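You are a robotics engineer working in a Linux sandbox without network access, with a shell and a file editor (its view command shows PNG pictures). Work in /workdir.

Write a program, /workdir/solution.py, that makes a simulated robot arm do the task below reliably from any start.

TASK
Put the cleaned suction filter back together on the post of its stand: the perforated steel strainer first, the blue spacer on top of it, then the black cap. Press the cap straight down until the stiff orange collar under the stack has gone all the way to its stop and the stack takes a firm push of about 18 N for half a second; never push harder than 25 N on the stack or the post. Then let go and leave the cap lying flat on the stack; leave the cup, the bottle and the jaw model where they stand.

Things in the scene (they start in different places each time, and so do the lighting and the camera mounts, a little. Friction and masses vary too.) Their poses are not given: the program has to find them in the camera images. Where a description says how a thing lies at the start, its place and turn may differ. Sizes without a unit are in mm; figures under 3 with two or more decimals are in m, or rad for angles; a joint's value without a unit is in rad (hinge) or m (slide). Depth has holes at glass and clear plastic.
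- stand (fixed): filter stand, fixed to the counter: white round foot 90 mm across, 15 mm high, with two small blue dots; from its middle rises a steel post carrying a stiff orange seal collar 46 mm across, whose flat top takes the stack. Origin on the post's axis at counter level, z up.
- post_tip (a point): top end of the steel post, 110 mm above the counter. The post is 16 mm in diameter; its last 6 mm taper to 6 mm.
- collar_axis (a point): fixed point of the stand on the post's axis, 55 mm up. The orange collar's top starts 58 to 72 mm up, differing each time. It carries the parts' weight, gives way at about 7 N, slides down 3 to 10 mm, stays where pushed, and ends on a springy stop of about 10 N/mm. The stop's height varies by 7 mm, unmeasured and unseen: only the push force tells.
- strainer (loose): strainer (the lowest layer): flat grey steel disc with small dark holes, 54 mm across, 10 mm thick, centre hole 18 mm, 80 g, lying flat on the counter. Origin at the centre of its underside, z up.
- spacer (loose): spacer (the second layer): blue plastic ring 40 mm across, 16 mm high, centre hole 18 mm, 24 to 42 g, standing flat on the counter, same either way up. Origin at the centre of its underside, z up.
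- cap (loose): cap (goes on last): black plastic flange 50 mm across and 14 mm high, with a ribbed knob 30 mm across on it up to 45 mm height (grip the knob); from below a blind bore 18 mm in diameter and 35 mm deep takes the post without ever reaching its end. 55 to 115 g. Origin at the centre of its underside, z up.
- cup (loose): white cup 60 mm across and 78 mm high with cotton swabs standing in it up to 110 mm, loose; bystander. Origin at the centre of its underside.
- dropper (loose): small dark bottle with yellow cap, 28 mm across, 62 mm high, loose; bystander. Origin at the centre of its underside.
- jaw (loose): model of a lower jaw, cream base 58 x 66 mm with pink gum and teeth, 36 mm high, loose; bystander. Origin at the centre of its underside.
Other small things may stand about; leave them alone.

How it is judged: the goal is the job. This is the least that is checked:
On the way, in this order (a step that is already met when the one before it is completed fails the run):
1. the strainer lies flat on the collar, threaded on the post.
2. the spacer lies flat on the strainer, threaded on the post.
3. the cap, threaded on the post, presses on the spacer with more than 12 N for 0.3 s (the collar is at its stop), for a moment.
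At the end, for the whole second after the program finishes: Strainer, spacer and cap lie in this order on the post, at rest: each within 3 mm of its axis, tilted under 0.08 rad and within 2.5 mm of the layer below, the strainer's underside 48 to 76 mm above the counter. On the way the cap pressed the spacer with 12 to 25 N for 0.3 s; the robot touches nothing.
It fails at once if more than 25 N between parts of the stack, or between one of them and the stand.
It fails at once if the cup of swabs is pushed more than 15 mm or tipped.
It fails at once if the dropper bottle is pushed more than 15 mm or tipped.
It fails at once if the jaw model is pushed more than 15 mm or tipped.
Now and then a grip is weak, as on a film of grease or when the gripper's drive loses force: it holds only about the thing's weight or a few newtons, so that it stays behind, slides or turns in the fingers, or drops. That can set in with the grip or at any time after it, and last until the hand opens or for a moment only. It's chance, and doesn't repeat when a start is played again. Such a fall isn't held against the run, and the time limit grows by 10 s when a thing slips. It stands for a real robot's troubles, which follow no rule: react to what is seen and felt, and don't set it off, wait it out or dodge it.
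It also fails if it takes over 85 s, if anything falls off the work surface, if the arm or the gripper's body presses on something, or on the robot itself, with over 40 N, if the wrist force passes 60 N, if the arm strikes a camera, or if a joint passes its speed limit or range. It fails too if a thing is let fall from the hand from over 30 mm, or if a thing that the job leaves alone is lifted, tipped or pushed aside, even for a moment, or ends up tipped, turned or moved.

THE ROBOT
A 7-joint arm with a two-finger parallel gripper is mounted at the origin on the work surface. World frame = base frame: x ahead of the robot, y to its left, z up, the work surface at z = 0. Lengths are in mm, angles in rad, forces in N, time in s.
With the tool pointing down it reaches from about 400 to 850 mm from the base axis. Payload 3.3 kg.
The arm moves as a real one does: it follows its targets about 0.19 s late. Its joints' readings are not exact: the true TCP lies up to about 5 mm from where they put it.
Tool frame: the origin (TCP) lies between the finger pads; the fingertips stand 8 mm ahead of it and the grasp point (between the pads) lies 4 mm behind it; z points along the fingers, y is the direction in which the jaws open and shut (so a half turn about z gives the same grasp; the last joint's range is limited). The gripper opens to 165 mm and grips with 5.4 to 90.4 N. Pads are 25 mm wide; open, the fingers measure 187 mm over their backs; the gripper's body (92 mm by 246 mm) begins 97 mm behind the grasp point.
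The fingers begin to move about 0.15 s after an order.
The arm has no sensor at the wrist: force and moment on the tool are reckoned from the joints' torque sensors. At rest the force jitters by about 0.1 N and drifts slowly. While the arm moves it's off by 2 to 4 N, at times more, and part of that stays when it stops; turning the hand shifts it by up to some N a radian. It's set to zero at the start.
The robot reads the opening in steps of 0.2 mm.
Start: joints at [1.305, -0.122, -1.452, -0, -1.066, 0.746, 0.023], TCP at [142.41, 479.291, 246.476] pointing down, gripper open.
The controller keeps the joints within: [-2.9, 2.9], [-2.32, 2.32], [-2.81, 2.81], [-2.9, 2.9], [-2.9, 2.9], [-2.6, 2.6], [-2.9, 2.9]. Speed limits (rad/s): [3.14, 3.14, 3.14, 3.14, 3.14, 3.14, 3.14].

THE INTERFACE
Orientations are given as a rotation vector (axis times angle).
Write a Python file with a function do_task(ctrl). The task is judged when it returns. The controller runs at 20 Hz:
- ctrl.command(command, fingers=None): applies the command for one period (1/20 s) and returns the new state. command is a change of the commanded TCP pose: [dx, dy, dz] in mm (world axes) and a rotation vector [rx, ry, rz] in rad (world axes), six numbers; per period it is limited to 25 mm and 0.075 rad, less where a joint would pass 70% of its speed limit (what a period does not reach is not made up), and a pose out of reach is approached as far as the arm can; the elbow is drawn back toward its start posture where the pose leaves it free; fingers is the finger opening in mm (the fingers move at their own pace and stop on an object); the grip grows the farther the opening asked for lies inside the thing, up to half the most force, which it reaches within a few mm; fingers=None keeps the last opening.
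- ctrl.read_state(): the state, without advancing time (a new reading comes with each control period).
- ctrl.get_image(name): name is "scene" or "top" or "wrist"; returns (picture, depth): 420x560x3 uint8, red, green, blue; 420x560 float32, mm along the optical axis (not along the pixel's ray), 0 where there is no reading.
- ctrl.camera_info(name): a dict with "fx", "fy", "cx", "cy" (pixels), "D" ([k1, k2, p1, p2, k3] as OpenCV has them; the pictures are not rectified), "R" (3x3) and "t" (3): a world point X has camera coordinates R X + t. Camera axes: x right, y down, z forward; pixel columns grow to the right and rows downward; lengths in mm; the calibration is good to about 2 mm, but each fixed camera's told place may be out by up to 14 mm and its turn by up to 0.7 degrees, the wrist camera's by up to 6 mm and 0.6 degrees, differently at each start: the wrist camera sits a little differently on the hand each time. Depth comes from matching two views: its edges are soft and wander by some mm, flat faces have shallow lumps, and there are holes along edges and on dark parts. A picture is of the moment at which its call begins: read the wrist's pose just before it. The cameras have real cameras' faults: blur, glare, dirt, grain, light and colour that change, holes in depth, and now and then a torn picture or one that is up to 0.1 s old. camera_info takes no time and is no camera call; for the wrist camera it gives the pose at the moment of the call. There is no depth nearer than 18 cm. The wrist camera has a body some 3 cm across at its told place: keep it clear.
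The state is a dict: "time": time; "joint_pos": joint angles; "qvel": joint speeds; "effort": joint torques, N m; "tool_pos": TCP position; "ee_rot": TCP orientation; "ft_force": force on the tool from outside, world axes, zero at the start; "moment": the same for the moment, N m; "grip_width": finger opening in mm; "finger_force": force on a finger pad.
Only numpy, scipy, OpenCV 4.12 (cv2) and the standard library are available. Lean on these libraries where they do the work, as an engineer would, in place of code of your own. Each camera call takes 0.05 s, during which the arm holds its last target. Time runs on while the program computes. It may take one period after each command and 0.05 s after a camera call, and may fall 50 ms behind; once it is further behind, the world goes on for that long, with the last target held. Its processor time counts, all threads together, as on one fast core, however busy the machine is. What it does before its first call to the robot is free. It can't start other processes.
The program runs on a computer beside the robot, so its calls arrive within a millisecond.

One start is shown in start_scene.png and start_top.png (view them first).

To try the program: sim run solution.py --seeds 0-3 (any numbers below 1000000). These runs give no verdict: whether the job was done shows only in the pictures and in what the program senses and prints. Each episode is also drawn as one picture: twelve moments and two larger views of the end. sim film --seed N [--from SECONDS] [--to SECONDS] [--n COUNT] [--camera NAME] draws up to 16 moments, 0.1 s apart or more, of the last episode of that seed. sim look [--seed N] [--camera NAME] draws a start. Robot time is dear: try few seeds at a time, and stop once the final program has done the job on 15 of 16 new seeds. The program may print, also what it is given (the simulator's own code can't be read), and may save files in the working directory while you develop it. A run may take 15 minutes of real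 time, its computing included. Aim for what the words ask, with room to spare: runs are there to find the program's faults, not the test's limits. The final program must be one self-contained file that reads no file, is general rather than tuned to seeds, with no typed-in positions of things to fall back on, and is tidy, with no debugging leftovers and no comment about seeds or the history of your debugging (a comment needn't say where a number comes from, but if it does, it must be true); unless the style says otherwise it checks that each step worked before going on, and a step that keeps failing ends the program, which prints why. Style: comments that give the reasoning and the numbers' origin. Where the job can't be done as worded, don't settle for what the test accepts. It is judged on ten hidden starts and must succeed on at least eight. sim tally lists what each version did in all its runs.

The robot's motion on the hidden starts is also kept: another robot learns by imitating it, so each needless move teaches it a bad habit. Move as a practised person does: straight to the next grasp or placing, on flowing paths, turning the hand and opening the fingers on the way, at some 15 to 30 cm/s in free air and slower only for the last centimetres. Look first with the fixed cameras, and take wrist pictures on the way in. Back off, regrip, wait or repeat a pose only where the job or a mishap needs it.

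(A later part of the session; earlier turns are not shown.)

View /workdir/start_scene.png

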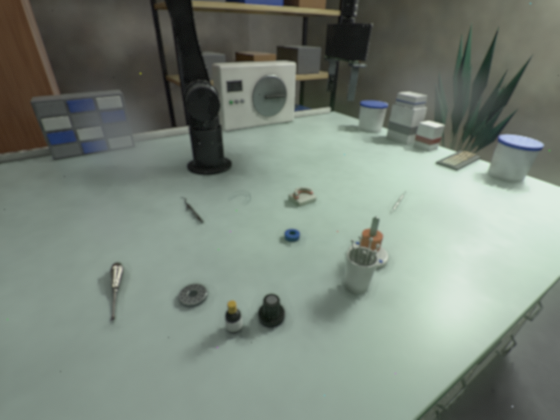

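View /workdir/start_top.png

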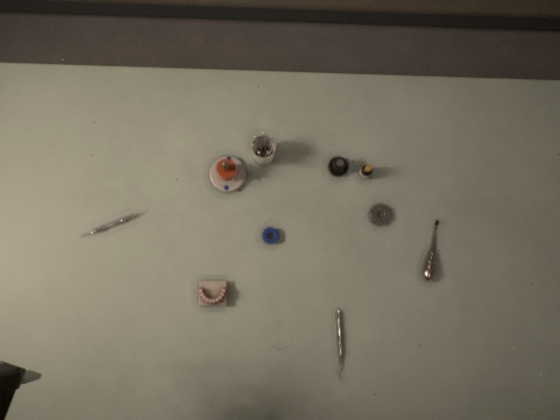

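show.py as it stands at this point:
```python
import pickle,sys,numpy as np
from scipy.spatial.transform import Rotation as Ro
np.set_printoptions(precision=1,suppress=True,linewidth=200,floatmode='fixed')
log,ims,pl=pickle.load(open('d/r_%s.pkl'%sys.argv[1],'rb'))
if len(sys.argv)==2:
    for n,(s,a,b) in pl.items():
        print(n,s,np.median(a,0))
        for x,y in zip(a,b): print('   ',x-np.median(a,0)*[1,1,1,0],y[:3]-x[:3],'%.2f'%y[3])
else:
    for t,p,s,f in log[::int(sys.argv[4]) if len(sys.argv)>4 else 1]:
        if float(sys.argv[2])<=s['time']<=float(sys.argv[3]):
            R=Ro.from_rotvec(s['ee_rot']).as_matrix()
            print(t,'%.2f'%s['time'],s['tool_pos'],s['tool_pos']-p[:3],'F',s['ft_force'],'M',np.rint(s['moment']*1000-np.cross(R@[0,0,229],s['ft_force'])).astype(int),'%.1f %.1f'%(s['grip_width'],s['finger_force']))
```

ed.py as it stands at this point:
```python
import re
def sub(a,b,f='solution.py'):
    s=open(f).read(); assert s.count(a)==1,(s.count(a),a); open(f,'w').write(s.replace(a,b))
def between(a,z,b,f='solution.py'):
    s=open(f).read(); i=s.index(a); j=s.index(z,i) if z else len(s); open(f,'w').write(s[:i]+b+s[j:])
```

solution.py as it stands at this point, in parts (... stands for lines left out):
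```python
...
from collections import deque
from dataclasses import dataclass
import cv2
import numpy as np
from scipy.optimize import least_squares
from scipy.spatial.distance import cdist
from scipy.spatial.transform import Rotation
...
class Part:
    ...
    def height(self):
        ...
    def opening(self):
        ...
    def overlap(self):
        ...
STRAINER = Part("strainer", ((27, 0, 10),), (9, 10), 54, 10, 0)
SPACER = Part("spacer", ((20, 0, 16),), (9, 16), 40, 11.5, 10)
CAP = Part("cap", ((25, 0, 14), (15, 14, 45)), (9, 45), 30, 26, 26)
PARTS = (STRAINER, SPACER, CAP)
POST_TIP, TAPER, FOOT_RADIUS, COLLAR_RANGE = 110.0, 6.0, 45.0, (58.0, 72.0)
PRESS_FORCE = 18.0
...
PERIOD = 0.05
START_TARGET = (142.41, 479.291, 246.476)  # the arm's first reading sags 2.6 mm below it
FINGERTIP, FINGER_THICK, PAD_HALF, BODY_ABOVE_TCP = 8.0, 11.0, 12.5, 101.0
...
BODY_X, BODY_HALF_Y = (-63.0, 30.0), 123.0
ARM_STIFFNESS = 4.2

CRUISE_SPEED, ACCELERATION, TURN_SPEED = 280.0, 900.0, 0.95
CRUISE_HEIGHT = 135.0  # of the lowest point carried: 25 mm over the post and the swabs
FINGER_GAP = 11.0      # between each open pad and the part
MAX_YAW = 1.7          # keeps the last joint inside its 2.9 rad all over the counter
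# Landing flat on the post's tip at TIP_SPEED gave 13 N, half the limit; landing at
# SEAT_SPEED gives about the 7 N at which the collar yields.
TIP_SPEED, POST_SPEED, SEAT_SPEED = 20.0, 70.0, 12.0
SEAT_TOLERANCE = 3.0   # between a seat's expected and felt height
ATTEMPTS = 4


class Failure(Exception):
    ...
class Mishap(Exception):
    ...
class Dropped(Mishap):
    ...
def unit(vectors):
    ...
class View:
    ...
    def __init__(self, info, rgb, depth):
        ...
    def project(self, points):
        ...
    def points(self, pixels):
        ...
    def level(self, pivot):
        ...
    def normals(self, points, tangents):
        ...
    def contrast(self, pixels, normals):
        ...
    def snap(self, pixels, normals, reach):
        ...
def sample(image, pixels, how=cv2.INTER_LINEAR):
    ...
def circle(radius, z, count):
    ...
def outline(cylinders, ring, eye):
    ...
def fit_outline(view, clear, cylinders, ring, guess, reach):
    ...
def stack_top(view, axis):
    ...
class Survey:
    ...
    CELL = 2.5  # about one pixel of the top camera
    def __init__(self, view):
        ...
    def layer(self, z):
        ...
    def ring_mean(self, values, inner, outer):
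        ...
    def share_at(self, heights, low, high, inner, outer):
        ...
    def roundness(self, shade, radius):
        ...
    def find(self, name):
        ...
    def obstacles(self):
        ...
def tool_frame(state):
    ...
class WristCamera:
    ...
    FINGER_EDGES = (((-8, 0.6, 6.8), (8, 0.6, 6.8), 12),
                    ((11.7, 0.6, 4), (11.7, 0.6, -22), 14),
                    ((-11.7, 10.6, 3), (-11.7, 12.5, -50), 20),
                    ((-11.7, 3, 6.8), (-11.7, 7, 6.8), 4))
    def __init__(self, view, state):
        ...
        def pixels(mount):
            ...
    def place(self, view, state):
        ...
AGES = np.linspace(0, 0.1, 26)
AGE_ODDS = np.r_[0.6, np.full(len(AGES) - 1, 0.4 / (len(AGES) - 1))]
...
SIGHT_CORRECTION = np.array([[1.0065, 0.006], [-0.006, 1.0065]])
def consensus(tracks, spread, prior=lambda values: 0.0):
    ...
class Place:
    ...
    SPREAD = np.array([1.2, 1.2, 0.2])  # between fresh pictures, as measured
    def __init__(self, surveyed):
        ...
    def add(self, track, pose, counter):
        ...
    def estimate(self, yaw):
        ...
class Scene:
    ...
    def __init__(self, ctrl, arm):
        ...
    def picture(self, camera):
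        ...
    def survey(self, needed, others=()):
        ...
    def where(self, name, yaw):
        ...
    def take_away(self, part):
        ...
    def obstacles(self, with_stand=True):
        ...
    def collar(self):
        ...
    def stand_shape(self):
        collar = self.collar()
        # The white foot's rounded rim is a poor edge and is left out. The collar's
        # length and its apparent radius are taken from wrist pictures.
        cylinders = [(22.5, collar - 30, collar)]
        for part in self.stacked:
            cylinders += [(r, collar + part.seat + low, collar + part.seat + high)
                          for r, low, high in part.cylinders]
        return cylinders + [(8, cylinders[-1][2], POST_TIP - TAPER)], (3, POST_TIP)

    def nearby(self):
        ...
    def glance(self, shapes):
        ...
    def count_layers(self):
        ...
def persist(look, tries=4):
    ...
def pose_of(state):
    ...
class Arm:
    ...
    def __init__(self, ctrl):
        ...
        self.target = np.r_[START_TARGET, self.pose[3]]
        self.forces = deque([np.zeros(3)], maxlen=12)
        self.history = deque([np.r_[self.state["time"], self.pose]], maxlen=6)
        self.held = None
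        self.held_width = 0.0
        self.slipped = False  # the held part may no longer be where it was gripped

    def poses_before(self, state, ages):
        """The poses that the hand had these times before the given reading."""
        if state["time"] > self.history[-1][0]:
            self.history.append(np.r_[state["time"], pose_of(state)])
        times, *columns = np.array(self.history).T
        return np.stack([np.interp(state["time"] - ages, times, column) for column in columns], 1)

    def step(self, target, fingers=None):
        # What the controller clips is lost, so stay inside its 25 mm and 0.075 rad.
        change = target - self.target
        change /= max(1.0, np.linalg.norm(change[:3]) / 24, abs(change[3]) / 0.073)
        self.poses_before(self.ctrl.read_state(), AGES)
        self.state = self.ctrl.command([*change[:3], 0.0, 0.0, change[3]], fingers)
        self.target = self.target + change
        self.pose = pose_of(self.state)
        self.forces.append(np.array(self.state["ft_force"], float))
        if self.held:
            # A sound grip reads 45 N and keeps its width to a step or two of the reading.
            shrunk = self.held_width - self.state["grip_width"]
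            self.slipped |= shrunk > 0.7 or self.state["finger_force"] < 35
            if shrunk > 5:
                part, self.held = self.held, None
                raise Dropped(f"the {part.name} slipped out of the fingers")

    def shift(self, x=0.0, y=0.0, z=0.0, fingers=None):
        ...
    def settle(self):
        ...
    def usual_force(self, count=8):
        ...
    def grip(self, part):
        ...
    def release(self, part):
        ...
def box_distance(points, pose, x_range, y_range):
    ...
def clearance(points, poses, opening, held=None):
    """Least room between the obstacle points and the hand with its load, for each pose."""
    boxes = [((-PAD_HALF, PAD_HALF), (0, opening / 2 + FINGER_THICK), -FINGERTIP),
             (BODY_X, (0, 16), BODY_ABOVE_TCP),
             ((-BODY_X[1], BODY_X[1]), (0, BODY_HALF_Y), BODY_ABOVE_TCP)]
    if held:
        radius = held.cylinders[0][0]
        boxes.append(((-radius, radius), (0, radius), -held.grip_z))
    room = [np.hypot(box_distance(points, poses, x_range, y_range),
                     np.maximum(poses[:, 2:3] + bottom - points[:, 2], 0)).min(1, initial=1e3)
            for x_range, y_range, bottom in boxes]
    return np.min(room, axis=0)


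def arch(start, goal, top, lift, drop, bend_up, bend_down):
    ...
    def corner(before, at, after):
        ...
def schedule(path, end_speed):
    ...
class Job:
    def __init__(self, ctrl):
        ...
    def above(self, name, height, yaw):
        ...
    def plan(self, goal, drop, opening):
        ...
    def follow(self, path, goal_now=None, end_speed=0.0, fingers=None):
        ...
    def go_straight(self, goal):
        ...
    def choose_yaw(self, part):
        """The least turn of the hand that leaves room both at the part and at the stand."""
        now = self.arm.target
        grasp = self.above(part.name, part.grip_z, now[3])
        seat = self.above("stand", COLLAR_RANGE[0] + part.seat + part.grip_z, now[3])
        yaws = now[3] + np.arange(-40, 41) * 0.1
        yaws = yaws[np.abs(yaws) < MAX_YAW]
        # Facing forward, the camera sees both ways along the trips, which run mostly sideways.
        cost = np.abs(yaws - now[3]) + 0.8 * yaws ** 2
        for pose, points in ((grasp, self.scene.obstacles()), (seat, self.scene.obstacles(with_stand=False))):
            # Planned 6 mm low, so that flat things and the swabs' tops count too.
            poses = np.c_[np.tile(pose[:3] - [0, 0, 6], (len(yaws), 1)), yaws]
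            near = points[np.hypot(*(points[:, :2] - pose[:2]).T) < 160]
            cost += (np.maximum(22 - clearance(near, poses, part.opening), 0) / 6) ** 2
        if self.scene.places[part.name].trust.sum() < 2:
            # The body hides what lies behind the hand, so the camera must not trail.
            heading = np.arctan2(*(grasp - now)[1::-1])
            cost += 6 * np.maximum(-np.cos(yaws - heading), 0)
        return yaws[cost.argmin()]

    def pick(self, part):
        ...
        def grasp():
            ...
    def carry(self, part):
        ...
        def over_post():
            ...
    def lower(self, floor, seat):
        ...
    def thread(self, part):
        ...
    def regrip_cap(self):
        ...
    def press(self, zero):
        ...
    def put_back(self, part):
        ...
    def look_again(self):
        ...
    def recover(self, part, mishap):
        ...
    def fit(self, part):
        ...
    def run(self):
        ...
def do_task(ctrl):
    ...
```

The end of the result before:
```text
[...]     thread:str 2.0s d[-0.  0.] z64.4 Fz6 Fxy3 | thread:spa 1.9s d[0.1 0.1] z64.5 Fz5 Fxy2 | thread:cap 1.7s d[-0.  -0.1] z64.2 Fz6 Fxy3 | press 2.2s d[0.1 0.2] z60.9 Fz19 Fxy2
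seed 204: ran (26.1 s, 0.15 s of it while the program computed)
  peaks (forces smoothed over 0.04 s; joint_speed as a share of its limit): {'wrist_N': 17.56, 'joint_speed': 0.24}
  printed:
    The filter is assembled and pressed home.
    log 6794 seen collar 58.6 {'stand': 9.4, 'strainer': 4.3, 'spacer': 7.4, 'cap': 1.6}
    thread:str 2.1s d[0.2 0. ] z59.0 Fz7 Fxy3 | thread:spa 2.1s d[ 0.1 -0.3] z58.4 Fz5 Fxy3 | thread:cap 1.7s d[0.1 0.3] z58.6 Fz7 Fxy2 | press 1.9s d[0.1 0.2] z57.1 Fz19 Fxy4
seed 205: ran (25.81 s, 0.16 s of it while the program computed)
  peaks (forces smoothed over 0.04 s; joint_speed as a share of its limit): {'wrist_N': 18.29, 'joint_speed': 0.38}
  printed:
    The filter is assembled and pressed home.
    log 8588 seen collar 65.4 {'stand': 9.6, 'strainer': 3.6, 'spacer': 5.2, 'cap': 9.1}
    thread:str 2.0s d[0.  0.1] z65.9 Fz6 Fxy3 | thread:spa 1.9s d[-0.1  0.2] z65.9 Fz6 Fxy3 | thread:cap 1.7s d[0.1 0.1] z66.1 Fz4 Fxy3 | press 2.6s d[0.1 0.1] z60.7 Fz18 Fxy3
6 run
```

```bash
cd /workdir; for k in 5682 8051; do python3 show.py $k | grep -A5 -E "^(spacer)"; python3 show.py $k | grep -E "^[a-z]"; done; cat > prof.py <<'E'
from solution import *
import pickle,sys
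rows=[]
for k in sys.argv[1:]:
    log,ims,pl=pickle.load(open('d/r_%s.pkl'%k,'rb'))
    T=np.array([l[2]['time'] for l in log]);P=np.array([pose_of(l[2]) for l in log]);v=np.linalg.norm(np.diff(P[:,:3],axis=0),axis=1)/np.diff(T)
    S=Survey(View(*ims[1][3:]));O=S.obstacles();st=S.find('stand')
    for n in pl: O=O[np.hypot(*(O[:,:2]-S.find(n)).T)>(55 if n=='stand' else 36)]
    O=O+np.median(pl['stand'][1][:,:3],0)-np.r_[st,0]
    c=[clearance(O,p[None],l[2]['grip_width'],{'carry:'+q.name:q for q in PARTS}.get(l[0]))[0] for p,l in zip(P,log)]
    print(k,'least room to bystanders %.0f'%min(c),log[np.argmin(c)][0],'%.1f'%T[np.argmin(c)],'vmax %.0f'%v.max())
    im=np.full((260,1800,3),255,'u1');pl_=lambda x,y,col:cv2.polylines(im,[np.c_[x,y].astype('i4')],0,col,1,cv2.LINE_AA)
    pl_(T[1:]*45,255-v*.7,(0,0,255));pl_(T*45,255-P[:,2],(255,0,0));pl_(T*45,130-P[:,3]*70,(0,150,0));pl_(1600-P[:,1]*.55,255-P[:,2]*.55,(0,0,0));rows.append(im)
cv2.imwrite('v.png',np.vstack(rows[:6]))
E
python3 prof.py 6774 8051 5682 8198 6794 8588
```

View /workdir/v.png

```text
spacer [ 427.5 -207.5] [ 423.5 -205.2    3.4    0.3]
    [0.0 0.0 0.0 0.3] [ 53.5 116.0 137.0] -0.06
cap [662.5 -95.0] [661.8 -93.8   3.5   1.0]
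    [ 1.3  2.1 -0.0  0.2] [-224.9  -82.0   95.0] -0.42
    [ 0.4  1.3 -0.1  1.0] [-192.6  -14.9  131.1] -0.42
    [-0.4  0.2 -0.1  0.3] [-143.0  101.3  145.0] -0.41
stand [557.5  85.0] [553.4  85.6   3.3   0.9]
strainer [ 507.5 -125.0] [ 503.6 -118.7    3.2    0.3]
spacer [ 427.5 -207.5] [ 423.5 -205.2    3.4    0.3]
cap [662.5 -95.0] [661.8 -93.8   3.5   1.0]
spacer [ 442.5 -140.0] [ 446.8 -150.6    1.9    0.3]
    [ 0.6  0.2 -0.1  0.3] [ 17.4 157.9 138.2] 0.14
    [0.0 0.0 0.0 0.3] [ 13.2 115.9 131.9] 0.07
    [-0.1 -0.1  0.0  0.3] [  8.8  76.4 122.8] 0.00
cap [ 452.5 -282.5] [ 456.0 -295.9    1.9    1.0]
    [ 0.2 -0.6 -0.1  0.7] [ -8.4 145.9  12.2] -0.12
stand [490.0 277.5] [492.2 269.0   1.9   0.6]
strainer [562.5   5.0] [566.6  -2.0   1.8   1.0]
spacer [ 442.5 -140.0] [ 446.8 -150.6    1.9    0.3]
cap [ 452.5 -282.5] [ 456.0 -295.9    1.9    1.0]
6774 least room to bystanders 20 pick:strainer 4.0 vmax 299
8051 least room to bystanders 66 carry:strainer 3.8 vmax 328
5682 least room to bystanders 6 carry:cap 16.3 vmax 306
8198 least room to bystanders 9 carry:cap 16.7 vmax 332
6794 least room to bystanders 35 carry:cap 18.3 vmax 313
8588 least room to bystanders 9 carry:spacer 11.8 vmax 311
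```

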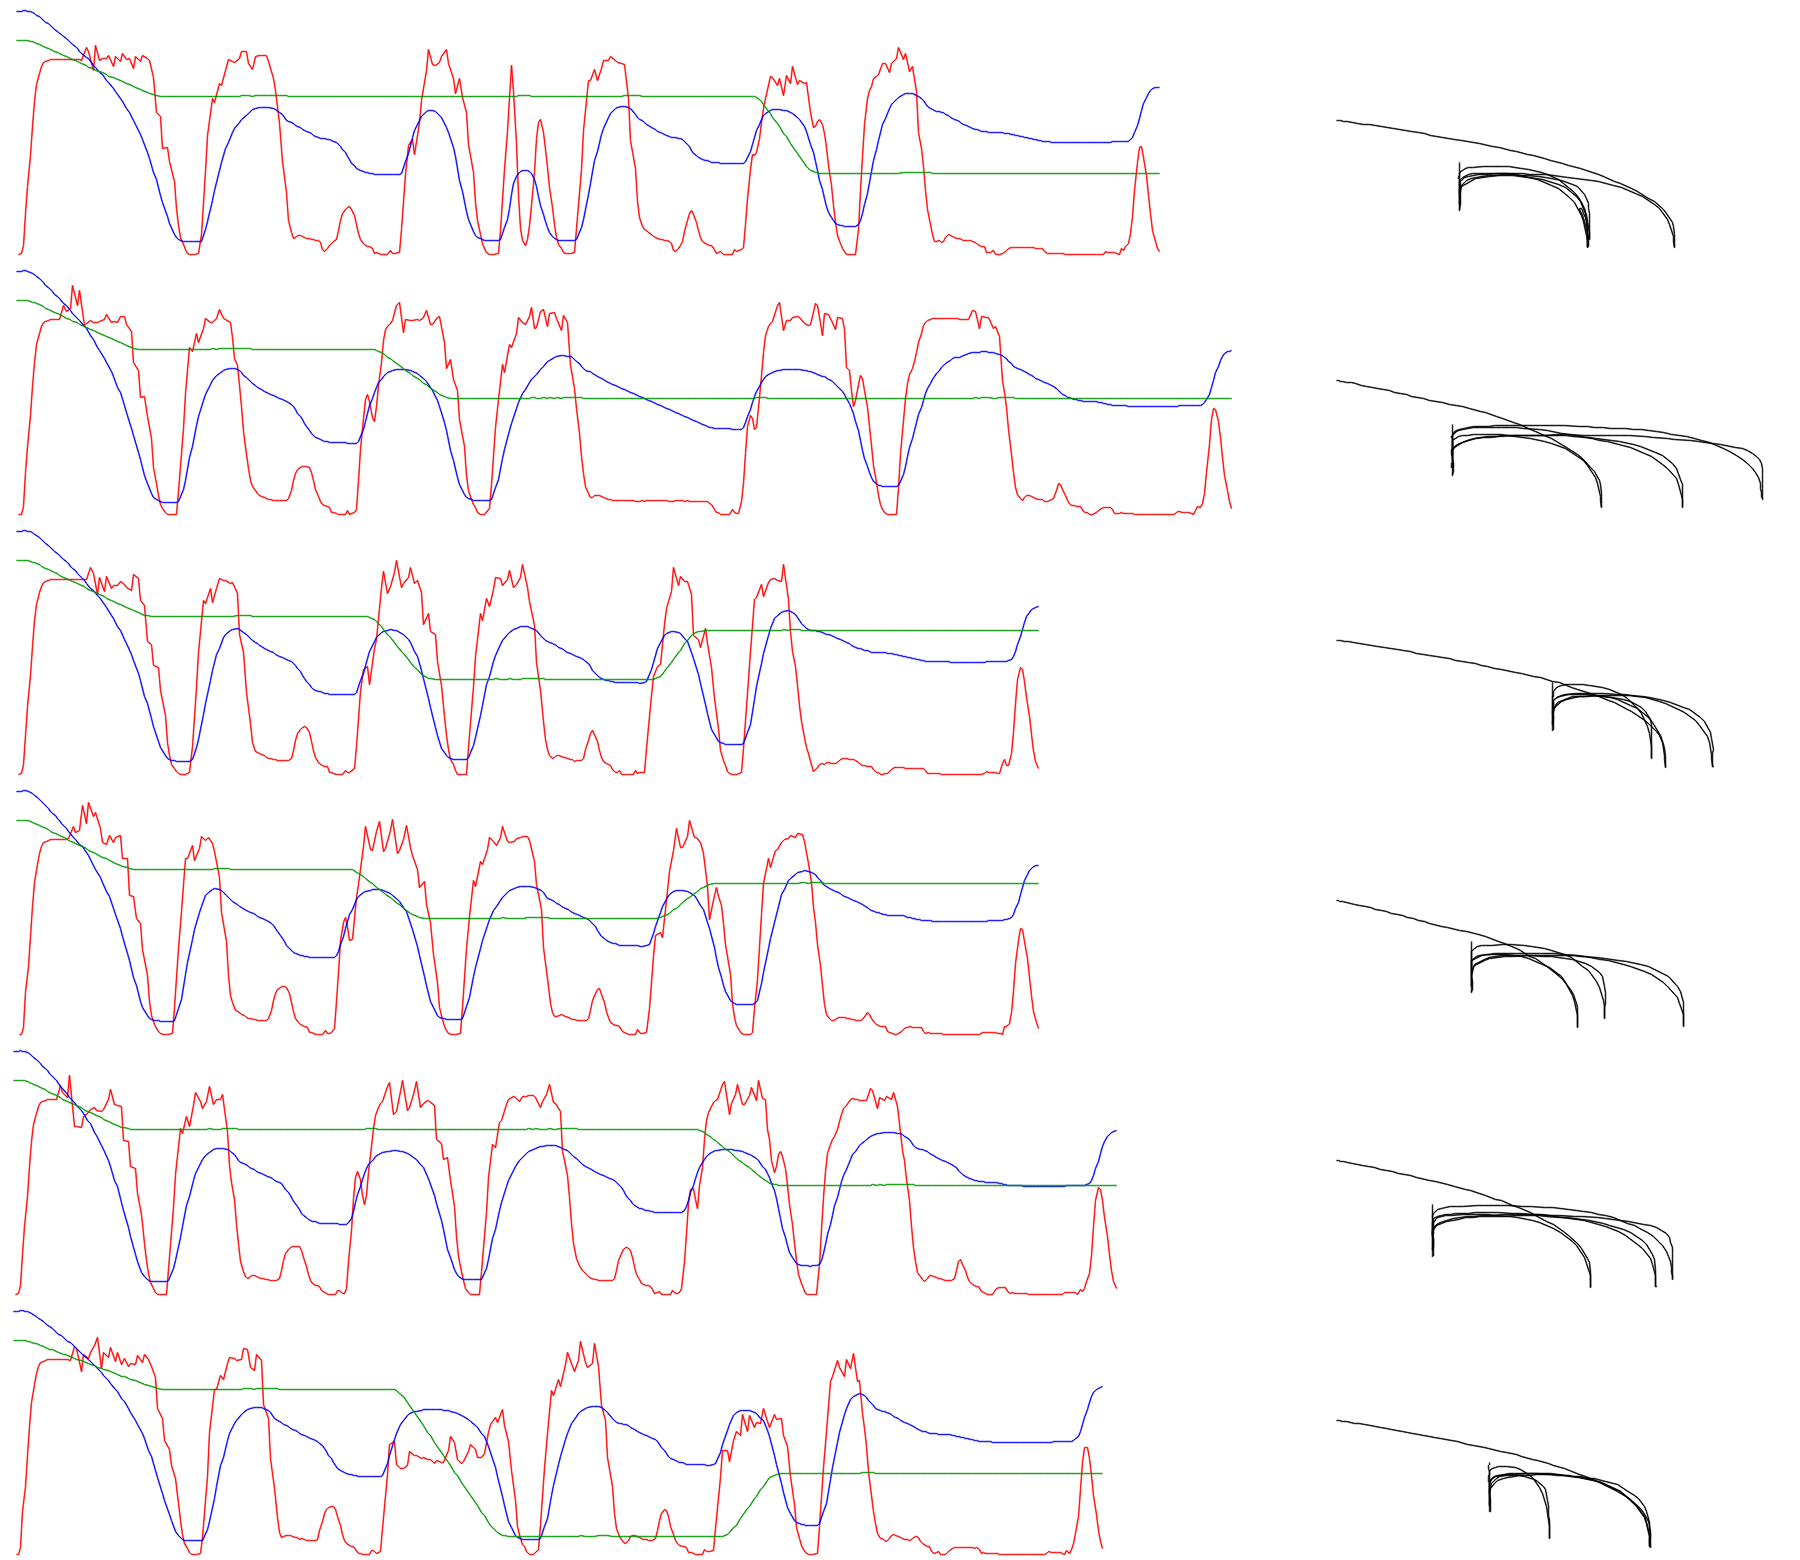

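```bash
cd /workdir; cat > t4.py <<'E'
from solution import *
import pickle,glob
D=[]
for f in sorted(glob.glob('d/p0_*')):
    o=pickle.load(open(f,'rb'));S=[Survey(View(*o[k])) for k in('top','top2')]
    D.append(max(np.linalg.norm(S[0].find(n)-S[1].find(n)) for n in('stand','strainer','spacer','cap')))
print(np.round(D,1))
n=0;bad=[]
for f in sorted(glob.glob('d/i_*')):
    I=[i for i in pickle.load(open(f,'rb')) if i[1]=='wrist']
    if len(I)<5: continue
    G=np.array([np.abs(cv2.Sobel(np.log(cv2.GaussianBlur(i[4][...,1].astype('f4'),(0,0),1)+15),-1,1,0)) for i in I]);M=np.median(G,0)
    for i,g in zip(I,G):
        n+=1;s=[cv2.minMaxLoc(cv2.matchTemplate(g[a:b,170:390],M[a:b,210:350],cv2.TM_CCOEFF_NORMED))[3][0]-40 for a,b in((195,230),(230,265),(280,330))]
        if max(map(abs,s))>1: bad.append(i[4][...,::-1]);print(f,s)
print(n,len(bad))
if bad: bad=(bad*6)[:6];cv2.imwrite('v.png',np.vstack([np.hstack(bad[:3]),np.hstack(bad[3:])]))
E
python3 t4.py | tail -40
```

View /workdir/v.png

```text
[2.5 2.5 3.5 2.5 0.  2.5 2.5 2.5 0.  0.  3.5 0.  3.5 2.5 0.  2.5 7.5 0.
 2.5 0.  3.5 2.5 0.  0.  2.5 2.5 2.5 2.5 2.5 2.5 2.5 2.5 2.5 3.5 2.5 2.5]
d/i_1091_2.pkl [0, 6, 0]
d/i_1091_2.pkl [0, 6, 0]
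d/i_1091_2.pkl [0, 6, 0]
d/i_1091_2.pkl [0, 6, 0]
d/i_1091_2.pkl [0, 6, 0]
d/i_2681_0.pkl [-2, 0, 0]
d/i_2681_0.pkl [0, 0, 5]
1024 7
```

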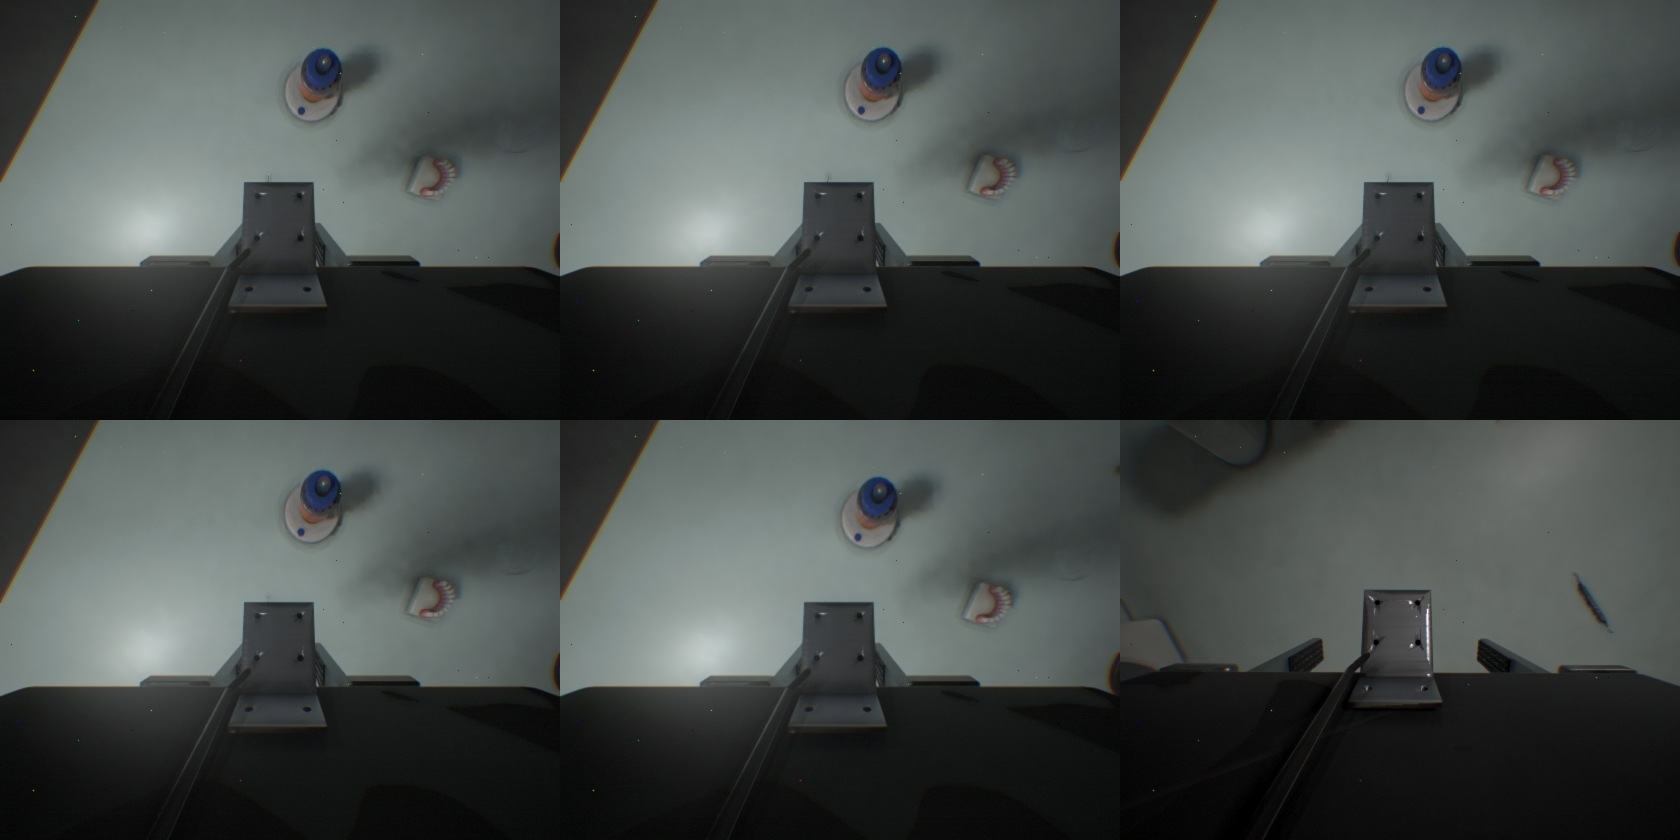

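```bash
cd /workdir; python3 - <<'E'
from ed import *
between("    boxes = [((-PAD_HALF","    return np.min(room",'''    # Each is (x range, y range, radius added all round, underside above the TCP).
    boxes = [((-PAD_HALF, PAD_HALF), (0, opening / 2 + FINGER_THICK), 0, -FINGERTIP),
             (BODY_X, (0, 16), 0, BODY_ABOVE_TCP),
             ((-BODY_X[1], BODY_X[1]), (0, BODY_HALF_Y), 0, BODY_ABOVE_TCP)]
    if held:
        boxes.append(((0, 0), (0, 0), held.cylinders[0][0], -held.grip_z))
    room = [np.hypot(np.maximum(box_distance(points, poses, x_range, y_range) - radius, 0),
                     np.maximum(poses[:, 2:3] + bottom - points[:, 2], 0)).min(1, initial=1e3)
            for x_range, y_range, radius, bottom in boxes]
''')
sub("""        cost = np.abs(yaws - now[3]) + 0.8 * yaws ** 2
""","""        # On the long first trip turning takes no extra time.
        cost = np.abs(yaws - now[3]) * (self.picked_at is not None) + 0.8 * yaws ** 2
""")
sub("""            # The body hides what lies behind the hand, so the camera must not trail.
""","""            # Fingers and body hide what lies behind, so for an unmeasured part the camera leads.
""")
sub("np.maximum(-np.cos(yaws - heading), 0)","np.maximum(0.15 - np.cos(yaws - heading), 0)")
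sub("""        return cylinders + [(8,""","""        if CAP in self.stacked:
            return cylinders, (CAP.ring[0], cylinders[-1][2])
        return cylinders + [(8,""")
sub("gave 13 N, half the limit; landing at\n# SEAT_SPEED gives about the 7 N at which the collar yields.","gives 10 to 16 N of the 25 N allowed;\n# landing at SEAT_SPEED gives at most about the 7 N at which the collar yields.")
sub("""    def poses_before(self, state, ages):
        \"\"\"The poses that the hand had these times before the given reading.\"\"\"
        if state["time"] > self.history[-1][0]:
            self.history.append(np.r_[state["time"], pose_of(state)])
""","""    def remember(self, state):
        if state["time"] > self.history[-1][0]:
            self.history.append(np.r_[state["time"], pose_of(state)])

    def poses_before(self, state, ages):
        \"\"\"The poses that the hand had these times before the given reading.\"\"\"
        self.remember(state)
""")
sub("self.poses_before(self.ctrl.read_state(), AGES)","self.remember(self.ctrl.read_state())")
E
sed -n '14,92p;385,520p' solution.py; sed -n '/^class Job/,$p' solution.py
```

```text
from dataclasses import dataclass

import cv2
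import numpy as np
from scipy.optimize import least_squares
from scipy.spatial.distance import cdist
from scipy.spatial.transform import Rotation

cv2.setNumThreads(1)  # all threads' processor time counts, so more threads only cost


@dataclass(frozen=True)
class Part:
    name: str
    cylinders: tuple  # (radius, bottom, top) of each upright cylinder it is made of
    ring: tuple       # (radius, height) of the hole or spot in its top face
    width: float      # across the place where it is gripped
    grip_z: float     # TCP above its underside when gripped
    seat: float       # its underside above the collar in the finished stack

    @property
    def height(self):
        return self.cylinders[-1][2]

    @property
    def opening(self):
        return self.width + 2 * FINGER_GAP

    @property
    def overlap(self):
        """How far it can slide down the pads before it drops."""
        return self.height - self.grip_z + FINGERTIP


# Sizes are from the task. The fingertips stand 8 mm below the TCP, so grip_z leaves
# them 2 mm above the counter (strainer), 3.5 mm above the layer below (spacer) and
# 4 mm above the flange (cap), which stops them if they slide during the press.
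STRAINER = Part("strainer", ((27, 0, 10),), (9, 10), 54, 10, 0)
SPACER = Part("spacer", ((20, 0, 16),), (9, 16), 40, 11.5, 10)
CAP = Part("cap", ((25, 0, 14), (15, 14, 45)), (9, 45), 30, 26, 26)
PARTS = (STRAINER, SPACER, CAP)
POST_TIP, TAPER, FOOT_RADIUS, COLLAR_RANGE = 110.0, 6.0, 45.0, (58.0, 72.0)
PRESS_FORCE = 18.0

# The robot, from its description.
PERIOD = 0.05
START_TARGET = (142.41, 479.291, 246.476)  # the arm's first reading sags 2.6 mm below it
FINGERTIP, FINGER_THICK, PAD_HALF, BODY_ABOVE_TCP = 8.0, 11.0, 12.5, 101.0
# Measured: the body's extent in tool x (the bracket sticks out on the camera side)
# and the arm's stiffness against the counter in N/mm.
BODY_X, BODY_HALF_Y = (-63.0, 30.0), 123.0
ARM_STIFFNESS = 4.2

CRUISE_SPEED, ACCELERATION, TURN_SPEED = 280.0, 900.0, 0.95
CRUISE_HEIGHT = 135.0  # of the lowest point carried: 25 mm over the post and the swabs
FINGER_GAP = 11.0      # between each open pad and the part
MAX_YAW = 1.7          # keeps the last joint inside its 2.9 rad all over the counter
# Landing flat on the post's tip at TIP_SPEED gives 10 to 16 N of the 25 N allowed;
# landing at SEAT_SPEED gives at most about the 7 N at which the collar yields.
TIP_SPEED, POST_SPEED, SEAT_SPEED = 20.0, 70.0, 12.0
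SEAT_TOLERANCE = 3.0   # between a seat's expected and felt height
ATTEMPTS = 4


class Failure(Exception):
    """The job cannot go on."""


class Mishap(Exception):
    """This attempt at a part went wrong; another may work."""


class Dropped(Mishap):
    """The held part has left the fingers."""


def unit(vectors):
    return vectors / (np.linalg.norm(vectors, axis=-1, keepdims=True) + 1e-9)

        hand = np.zeros(view.depth.shape, np.uint8)
        for box in boxes:
            corners = view.project(np.stack(np.meshgrid(*box), -1).reshape(-1, 3))
            cv2.fillConvexPoly(hand, cv2.convexHull(np.rint(corners).astype(np.int32)), 1)
        axes, tcp = tool_frame(state)
        view.R, view.eye = self.R @ axes.T, tcp + axes @ self.eye
        return 1 - cv2.dilate(hand, np.ones((5, 5), np.uint8))


# About four wrist pictures in ten were found to be stale, by up to 0.1 s: 28 mm at cruise
# speed. So a measurement is kept as a track: its value for each age the picture may have.
AGES = np.linspace(0, 0.1, 26)
AGE_ODDS = np.r_[0.6, np.full(len(AGES) - 1, 0.4 / (len(AGES) - 1))]
# Fitted to 150 sightings of things from several sides: they appear 0.65 % too near the
# point below the camera, and turned about it by 6 mrad.
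SIGHT_CORRECTION = np.array([[1.0065, 0.006], [-0.006, 1.0065]])


def consensus(tracks, spread, prior=lambda values: 0.0):
    """The value that fits the tracks best, and how likely each track's ages are given it.

    Fresh pictures agree with each other, and stale ones lie along their tracks from there.
    """
    values = tracks.reshape(-1, tracks.shape[-1])
    misfit = cdist(values / spread, values / spread, "sqeuclidean").reshape(-1, *tracks.shape[:2])
    odds = AGE_ODDS / (1 + misfit / 6) ** 4
    total = odds.sum(2) + 1e-3  # a torn picture or false match fits at no age
    best = (np.log(total).sum(1) + prior(values)).argmax()
    return values[best], odds[best] / total[best, :, None]


class Place:
    """Where one thing stands, as (x, y, counter height) in the arm's own readings."""

    SPREAD = np.array([1.2, 1.2, 0.2])  # between fresh pictures, as measured

    def __init__(self, surveyed):
        self.surveyed = surveyed
        self.tracks, self.seen_from = deque(maxlen=12), deque(maxlen=12)
        self.sightings, self.trust = np.zeros((0, 3)), np.zeros(0)

    def add(self, track, pose, counter):
        """Add a sighting. While the hand climbs or sinks, the known counter height dates it."""
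        self.tracks.append(track)
        self.seen_from.append(pose)
        tracks = np.array(self.tracks)
        ages = consensus(tracks, self.SPREAD, lambda v: -4 * np.log1p(((v[:, 2] - counter) / 0.6) ** 2))[1]
        self.sightings = np.einsum("na,nac->nc", ages / ages.sum(1, keepdims=True), tracks)
        self.trust = ages[:, 0] + 0.3 * ages[:, 1:].sum(1)

    def estimate(self, yaw):
        # The arm's error changes with its pose, so near views with a like turn count most.
        poses = np.array(self.seen_from)
        away = np.hypot(*(poses[:, :2] - self.sightings[:, :2]).T) + 150 * np.abs(poses[:, 3] - yaw)
        return np.average(self.sightings, axis=0, weights=self.trust / away ** 2)


class Scene:
    """What has been seen and felt so far."""

    def __init__(self, ctrl, arm):
        self.ctrl, self.arm = ctrl, arm
        self.places = {}
        self.top_error = np.zeros(3)  # wrist camera's places less the top camera's
        self.counter_tracks = deque(maxlen=12)
        self.collar_readings = []
        self.felt_collar = None
        self.stacked = []
        self.wrist = persist(lambda: WristCamera(*self.picture("wrist")))
        self.raised = persist(lambda: self.survey(["stand"] + [part.name for part in PARTS])).obstacles()

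    def picture(self, camera):
        state, info = self.ctrl.read_state(), self.ctrl.camera_info(camera)
        return View(info, *self.ctrl.get_image(camera)), state

    def survey(self, needed, others=()):
        """Find the needed things afresh with the top camera, and the others if they have moved."""
        survey = Survey(self.picture("top")[0])
        for name in needed:
            found = survey.find(name)
            if found is None:
                raise Mishap(f"the {name} is not to be seen standing on the counter")
            self.places[name] = Place(found)
        for name in others:
            found = survey.find(name)
            if found is not None and np.linalg.norm(found - self.places[name].surveyed) > 1.5 * Survey.CELL:
                self.places[name] = Place(found)
        return survey

    def where(self, name, yaw):
        place = self.places[name]
        if place.tracks:
            return place.estimate(yaw)
        return np.r_[place.surveyed, 0.0] + self.top_error

    def take_away(self, part):
        """The part that is being fetched is no obstacle any more."""
        apart = np.hypot(*(self.raised[:, :2] - self.places[part.name].surveyed).T)
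        self.raised = self.raised[apart > part.cylinders[0][0] + 8]  # depth edges wander by some mm

    def obstacles(self, with_stand=True):
        apart = np.hypot(*(self.raised[:, :2] - self.places["stand"].surveyed).T)
        return self.raised[with_stand | (apart > FOOT_RADIUS + 8)] + self.top_error

    def collar(self):
        """Height of the collar's top: as felt, else as seen, else mid-range."""
        if self.felt_collar is not None:
            return self.felt_collar
        return float(np.clip(np.median(self.collar_readings or COLLAR_RANGE), *COLLAR_RANGE))

    def stand_shape(self):
        collar = self.collar()
        # The white foot's rounded rim is a poor edge and is left out. The collar's
        # length and its apparent radius are taken from wrist pictures.
        cylinders = [(22.5, collar - 30, collar)]
        for part in self.stacked:
            cylinders += [(r, collar + part.seat + low, collar + part.seat + high)
                          for r, low, high in part.cylinders]
        if CAP in self.stacked:
            return cylinders, (CAP.ring[0], cylinders[-1][2])
        return cylinders + [(8, cylinders[-1][2], POST_TIP - TAPER)], (3, POST_TIP)

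    def nearby(self):
        """Shapes of the things to measure from here: past the bracket, yet not too oblique."""
        shapes = {part.name: (part.cylinders, part.ring) for part in PARTS
                  if part not in self.stacked and part is not self.arm.held}
        shapes["stand"] = self.stand_shape()
        pose = self.arm.pose
        return {name: shape for name, shape in shapes.items()
                if 65 < np.hypot(*(self.where(name, pose[3])[:2] - pose[:2])) < 270}

    def glance(self, shapes):
        """Take a wrist picture and measure these things in it."""
        view, state = self.picture("wrist")
        past = self.arm.poses_before(state, AGES)
        pose = past[0]
class Job:
    def __init__(self, ctrl):
        self.arm = Arm(ctrl)
        self.scene = Scene(ctrl, self.arm)
        self.picked_at = None

    def above(self, name, height, yaw):
        return np.r_[self.scene.where(name, yaw) + [0, 0, height], yaw]

    def plan(self, goal, drop, opening):
        """The roundest arch from here to goal that keeps clear of the obstacles."""
        arm = self.arm
        start = arm.target
        hang = arm.held.grip_z + arm.slipped * arm.held.overlap if arm.held else FINGERTIP
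        top = CRUISE_HEIGHT + hang
        off_post = self.above("stand", POST_TIP + hang, start[3])
        astride = np.hypot(*(off_post - start)[:2]) < 30
        lift = max(off_post[2] - start[2], 0) if astride else np.clip(top - start[2], 0, 15)
        obstacles = self.scene.obstacles(with_stand=not astride)
        # The corners share the span as they share the climbing and sinking.
        climb, sink = max(top - start[2], 1), max(top - goal[2], 1)
        share = np.clip(climb / (climb + sink), 0.25, 0.75)
        # 20 mm of room covers the corners that the lagging arm cuts.
        needed = min(20.0, clearance(obstacles, np.array([start, goal]), opening, arm.held).min() - 1)
        scales = (1.0, 0.6, 0.3, 0.1)
        for up, down in sorted(((a, b) for a in scales for b in scales), key=sum, reverse=True):
            path = arch(start, goal, top, lift, drop, up * share, down * (1 - share))
            if clearance(obstacles, path[::8], opening, arm.held).min() >= needed:
                break
        return path

    def follow(self, path, goal_now=None, end_speed=0.0, fingers=None):
        """Run along the path; with goal_now, take wrist pictures and steer to the newest goal."""
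        arm = self.arm
        times = schedule(path, end_speed)
        span = np.hypot(*(path[-1] - path[0])[:2])
        correction = np.zeros(4)
        clock, count, looked = 0.0, 0, False
        while clock < times[-1]:
            count += 1
            shapes = self.scene.nearby() if goal_now and count % 2 == 0 else {}
            # A picture holds the target for a period: spread that over the steps around it.
            tick = PERIOD * (1 + 0.5 * bool(shapes) + 0.5 * looked)
            clock += tick
            pose = np.array([np.interp(clock, times, column) for column in path.T])
            away = np.hypot(*(pose - path[0])[:2]) >= min(20, span / 2)
            if goal_now and away:
                rate = max(tick / 0.25, tick / max(times[-1] - clock, tick))
                correction += rate * (goal_now() - path[-1] - correction)
            arm.step(pose + correction, fingers if away else None)
            if np.linalg.norm(arm.forces[-1] - arm.usual_force()) > 18:  # twice what motion causes
                arm.step(np.r_[arm.pose[:3] + [0, 0, 5], arm.target[3]])
                raise Mishap("the hand ran into something")
            looked = bool(shapes)
            if looked:
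                self.scene.glance(shapes)

    def go_straight(self, goal):
        self.follow(np.linspace(self.arm.target, goal, 30))

    def choose_yaw(self, part):
        """The least turn of the hand that leaves room both at the part and at the stand."""
        now = self.arm.target
        grasp = self.above(part.name, part.grip_z, now[3])
        seat = self.above("stand", COLLAR_RANGE[0] + part.seat + part.grip_z, now[3])
        yaws = now[3] + np.arange(-40, 41) * 0.1
        yaws = yaws[np.abs(yaws) < MAX_YAW]
        # Facing forward, the camera sees both ways along the trips, which run mostly sideways.
        # On the long first trip turning takes no extra time.
        cost = np.abs(yaws - now[3]) * (self.picked_at is not None) + 0.8 * yaws ** 2
        for pose, points in ((grasp, self.scene.obstacles()), (seat, self.scene.obstacles(with_stand=False))):
            # Planned 6 mm low, so that flat things and the swabs' tops count too.
            poses = np.c_[np.tile(pose[:3] - [0, 0, 6], (len(yaws), 1)), yaws]
            near = points[np.hypot(*(points[:, :2] - pose[:2]).T) < 160]
            cost += (np.maximum(22 - clearance(near, poses, part.opening), 0) / 6) ** 2
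        if self.scene.places[part.name].trust.sum() < 2:
            # Fingers and body hide what lies behind, so for an unmeasured part the camera leads.
            heading = np.arctan2(*(grasp - now)[1::-1])
            cost += 6 * np.maximum(0.15 - np.cos(yaws - heading), 0)
        return yaws[cost.argmin()]

    def pick(self, part):
        self.scene.take_away(part)
        yaw = self.choose_yaw(part)

        def grasp():
            return self.above(part.name, part.grip_z, yaw)

        self.follow(self.plan(grasp(), part.height + 20, part.opening), grasp, fingers=part.opening)
        self.picked_at = self.arm.target
        self.arm.grip(part)  # the fingers start 0.15 s late, by when the arm has caught up

    def carry(self, part):
        arm = self.arm
        yaw = arm.target[3]

        def over_post():
            # In the 6 mm above the tip the lagging arm comes onto the axis. A part
            # that may have slid down the pads gets that much more room.
            return self.above("stand", POST_TIP + 6 + part.grip_z + arm.slipped * part.overlap, yaw)

        self.follow(self.plan(over_post(), 4, part.width), over_post, end_speed=TIP_SPEED)

    def lower(self, floor, seat):
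        """Sink, giving way sideways, until the held part stops.

        floor is the TCP's height with the part on the counter, seat the height at which it
        should come to rest. Returns its underside's height and the force that reads as no push.
        """
        arm = self.arm
        heights = deque(maxlen=8)
        # The sideways zero is taken only above the post, which may lean on the part all the
        # way down; the upward zero goes on, so that it takes in the post's friction.
        in_air = list(arm.forces)[-6:]
        unloaded = deque(in_air, maxlen=24)
        for _ in range(int(8 / PERIOD)):
            zero = np.r_[np.median(in_air, axis=0)[:2], np.median(unloaded, axis=0)[2]]
            force = arm.forces[-1] - zero
            height = arm.pose[2] - floor
            heights.append(height)
            if height < seat - 7:  # more than any error, less than the thinnest layer
                raise Mishap(f"the {arm.held.name} found nothing to rest on")
            if force[2] > 3:  # touching: the reading jitters by 1 N in motion
                # Short of the seat, push harder and longer so that the taper can do its work.
                periods, push = (4, 4.5) if height < seat + SEAT_TOLERANCE else (8, 8.0)
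                if len(heights) >= periods and heights[-periods] - height < 0.3:
                    return height, zero
                # The target runs ahead of the arm: take that lead back before it turns into force.
                sink = min(arm.target[2] - arm.pose[2] + push / ARM_STIFFNESS, SEAT_SPEED * PERIOD)
            else:
                unloaded.append(arm.forces[-1])
                if height > POST_TIP - 2:
                    in_air.append(arm.forces[-1])
                # Slow over the taper, and all the way if the part may hang lower than thought.
                limit = TIP_SPEED if height > POST_TIP - TAPER - 1 or arm.slipped else POST_SPEED
                sink = np.clip(8 * (arm.target[2] - floor - seat - 2), SEAT_SPEED, limit) * PERIOD
            # The arm's controller builds up force against a lasting deflection, so follow the
            # post: 3 mm/s for each newton beyond the jitter.
            give = np.clip(3 * (np.hypot(*force[:2]) - 2), 0, 10) * PERIOD * (height < POST_TIP or force[2] > 3)
            arm.shift(*(give * unit(force[:2])), -sink)
        raise Mishap(f"the {arm.held.name} does not come to rest")

    def thread(self, part):
        """Lower the part down the post onto the stack.

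        Returns the force that reads as no push if the part is seated as it was gripped,
        or None if it is on the post but has slid in or out of the fingers.
        """
        arm, scene = self.arm, self.scene
        floor = self.above("stand", part.grip_z, arm.target[3])[2]
        seat = scene.collar() + part.seat
        try:
            height, zero = self.lower(floor, seat)
        except Dropped:
            if arm.pose[2] - floor < POST_TIP - TAPER:
                return None
            raise
        if height < seat + SEAT_TOLERANCE:
            if not arm.slipped:
                scene.felt_collar = height - part.seat
            return zero
        # A part that has slid down the pads meets its seat that much early.
        if height < min(seat + part.overlap + SEAT_TOLERANCE, POST_TIP - TAPER / 2):
            return None
        # It is on the tip or wedged: it has shifted in the fingers, or the post was measured wrongly.
        scene.places["stand"] = Place(scene.places["stand"].surveyed)
        raise Mishap(f"the {part.name} does not go down the post")

    def regrip_cap(self):
        """Take the cap anew where it lies on the stack; returns the force that reads as no push."""
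        arm = self.arm
        grasp = self.above("stand", self.scene.collar() + CAP.seat + CAP.grip_z + 1, arm.target[3])
        if np.hypot(*(grasp - arm.target)[:2]) < FINGER_GAP:
            arm.release(CAP)
            self.go_straight(np.r_[arm.target[:2], grasp[2:]])
        else:
            self.follow(arch(arm.target, grasp, grasp[2] + 60, 0, 40, 0.5, 0.2), fingers=CAP.opening)
        arm.settle()
        zero = arm.usual_force(5)
        arm.grip(CAP)
        return zero

    def press(self, zero):
        """Push the cap down until the stack has taken 18 N for half a second."""
        arm, scene = self.arm, self.scene
        firm = 0
        for _ in range(int(8 / PERIOD)):
            short = PRESS_FORCE - (arm.forces[-1][2] - zero[2])
            firm = firm + 1 if abs(short) < 1.2 else 0
            if firm * PERIOD > 0.55:
                break
            # 0.8 mm/s per N on the 3 N/mm of arm and stop in series settles in 0.4 s, twice
            # the arm's lag, so the force does not overshoot. The collar slides at 9 mm/s.
            arm.shift(z=-PERIOD * np.clip(0.8 * short, -10, 10))
        else:
            raise Mishap("the stack does not take a steady push")
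        # The collar slides at least 3 mm, so a cap that has not sunk is held by something else.
        unpressed = np.median(scene.collar_readings or COLLAR_RANGE[1]) + CAP.seat + CAP.grip_z
        if arm.pose[2] > self.above("stand", unpressed - 1, arm.target[3])[2]:
            raise Mishap("the stack took the push without going down")
        # Ease off first: opened under load, the fingers spring onto the flange and drag on it.
        arm.step(np.r_[arm.target[:2], arm.pose[2], arm.target[3]])
        for _ in range(10):
            if arm.forces[-1][2] - zero[2] < PRESS_FORCE / 2:
                break
            arm.shift(z=SEAT_SPEED * PERIOD)

    def put_back(self, part):
        """Set the part down where it came from, to be gripped anew."""
        arm = self.arm
        arm.slipped = True  # whatever went wrong may have shifted it
        self.follow(self.plan(self.picked_at + [0, 0, part.overlap + 10, 0], 15, part.width), end_speed=TIP_SPEED)
        self.lower(self.picked_at[2], 0)
        arm.release(part)

    def look_again(self):
        """Swing the arm out of the top camera's way and see where things are now."""
        arm, scene = self.arm, self.scene
        spot = arm.target
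        bearing, radius = np.arctan2(spot[1], spot[0]), np.clip(np.hypot(*spot[:2]), 450, 700)
        # Seen from above, the arm hides the counter outward of it: so try outward first.
        outward = 1 if bearing > 0 else -1
        for swing in (200 * outward, -330 * outward):
            angle = bearing + swing / radius
            aside = radius * np.array([np.cos(angle), np.sin(angle)])
            facing = np.arctan2(*(spot[:2] - aside)[::-1])
            yaw = np.clip(np.clip(arm.target[3], facing - 1.4, facing + 1.4), -MAX_YAW, MAX_YAW)
            self.follow(self.plan(np.r_[aside, CRUISE_HEIGHT + 45, yaw], 0, arm.state["grip_width"]))
            arm.settle()
            scene.count_layers()
            scene.glance({"stand": scene.stand_shape()})
            loose = [part.name for part in PARTS if part not in scene.stacked]
            try:
                raised = persist(lambda: scene.survey(loose[:1], loose[1:]), tries=2).obstacles()
            except Failure:
                if swing * outward < 0:
                    raise
                continue
            for name in loose:  # what stands round a part's new place matters for the grasp
                near = np.hypot(*(raised[:, :2] - scene.places[name].surveyed).T) < 70
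                scene.raised = np.vstack([scene.raised, raised[near]])
            return

    def recover(self, part, mishap):
        """Get ready for another attempt; the part may be in the fingers afterwards."""
        arm = self.arm
        try:
            if arm.held:
                self.put_back(part)
            else:
                moved = arm.pose - self.picked_at
                arm.release(part)
                if isinstance(mishap, Dropped) and moved[2] < part.overlap + 25 and np.hypot(*moved[:2]) < 6:
                    # It hardly left the counter, so it lies about where it lay.
                    self.picked_at = self.picked_at + moved * [0.5, 0.5, 0, 0]
                    self.follow(arch(arm.target, self.picked_at, arm.target[2], 0, part.height, 0.1, 0.9))
                    arm.grip(part)
                    return
        except Mishap as another:
            print(f"Mishap: {another}.")
            if arm.held:
                raise Failure(f"the {part.name} cannot be set down") from None
        self.look_again()

    def fit(self, part):
        """Take one part from wherever it is to its finished place."""
        arm, scene = self.arm, self.scene
        zero = None
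        if part not in scene.stacked:
            if not arm.held:
                self.pick(part)
            self.carry(part)
            zero = self.thread(part)
        if part is CAP:
            self.press(self.regrip_cap() if zero is None else zero)
        arm.release(part)
        scene.stacked = list(PARTS[:PARTS.index(part) + 1])

    def run(self):
        mishaps = dict.fromkeys(PARTS, 0)
        while True:
            part = PARTS[min(len(self.scene.stacked), len(PARTS) - 1)]
            try:
                self.fit(part)
                if part is CAP:
                    break
            except Mishap as mishap:
                print(f"Mishap: {mishap}.")
                mishaps[part] += 1
                if mishaps[part] == ATTEMPTS:
                    raise Failure(f"the {part.name} is not in place after {ATTEMPTS} attempts") from None
                self.recover(part, mishap)
        self.go_straight(self.arm.target + [0, 0, CAP.overlap + 25, 0])  # fingertips clear of the knob
        self.arm.settle()


def do_task(ctrl):
    try:
        Job(ctrl).run()
        print("The filter is assembled and pressed home.")
    except (Failure, Mishap) as failure:
        print(f"Stopped: {failure}.")
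```

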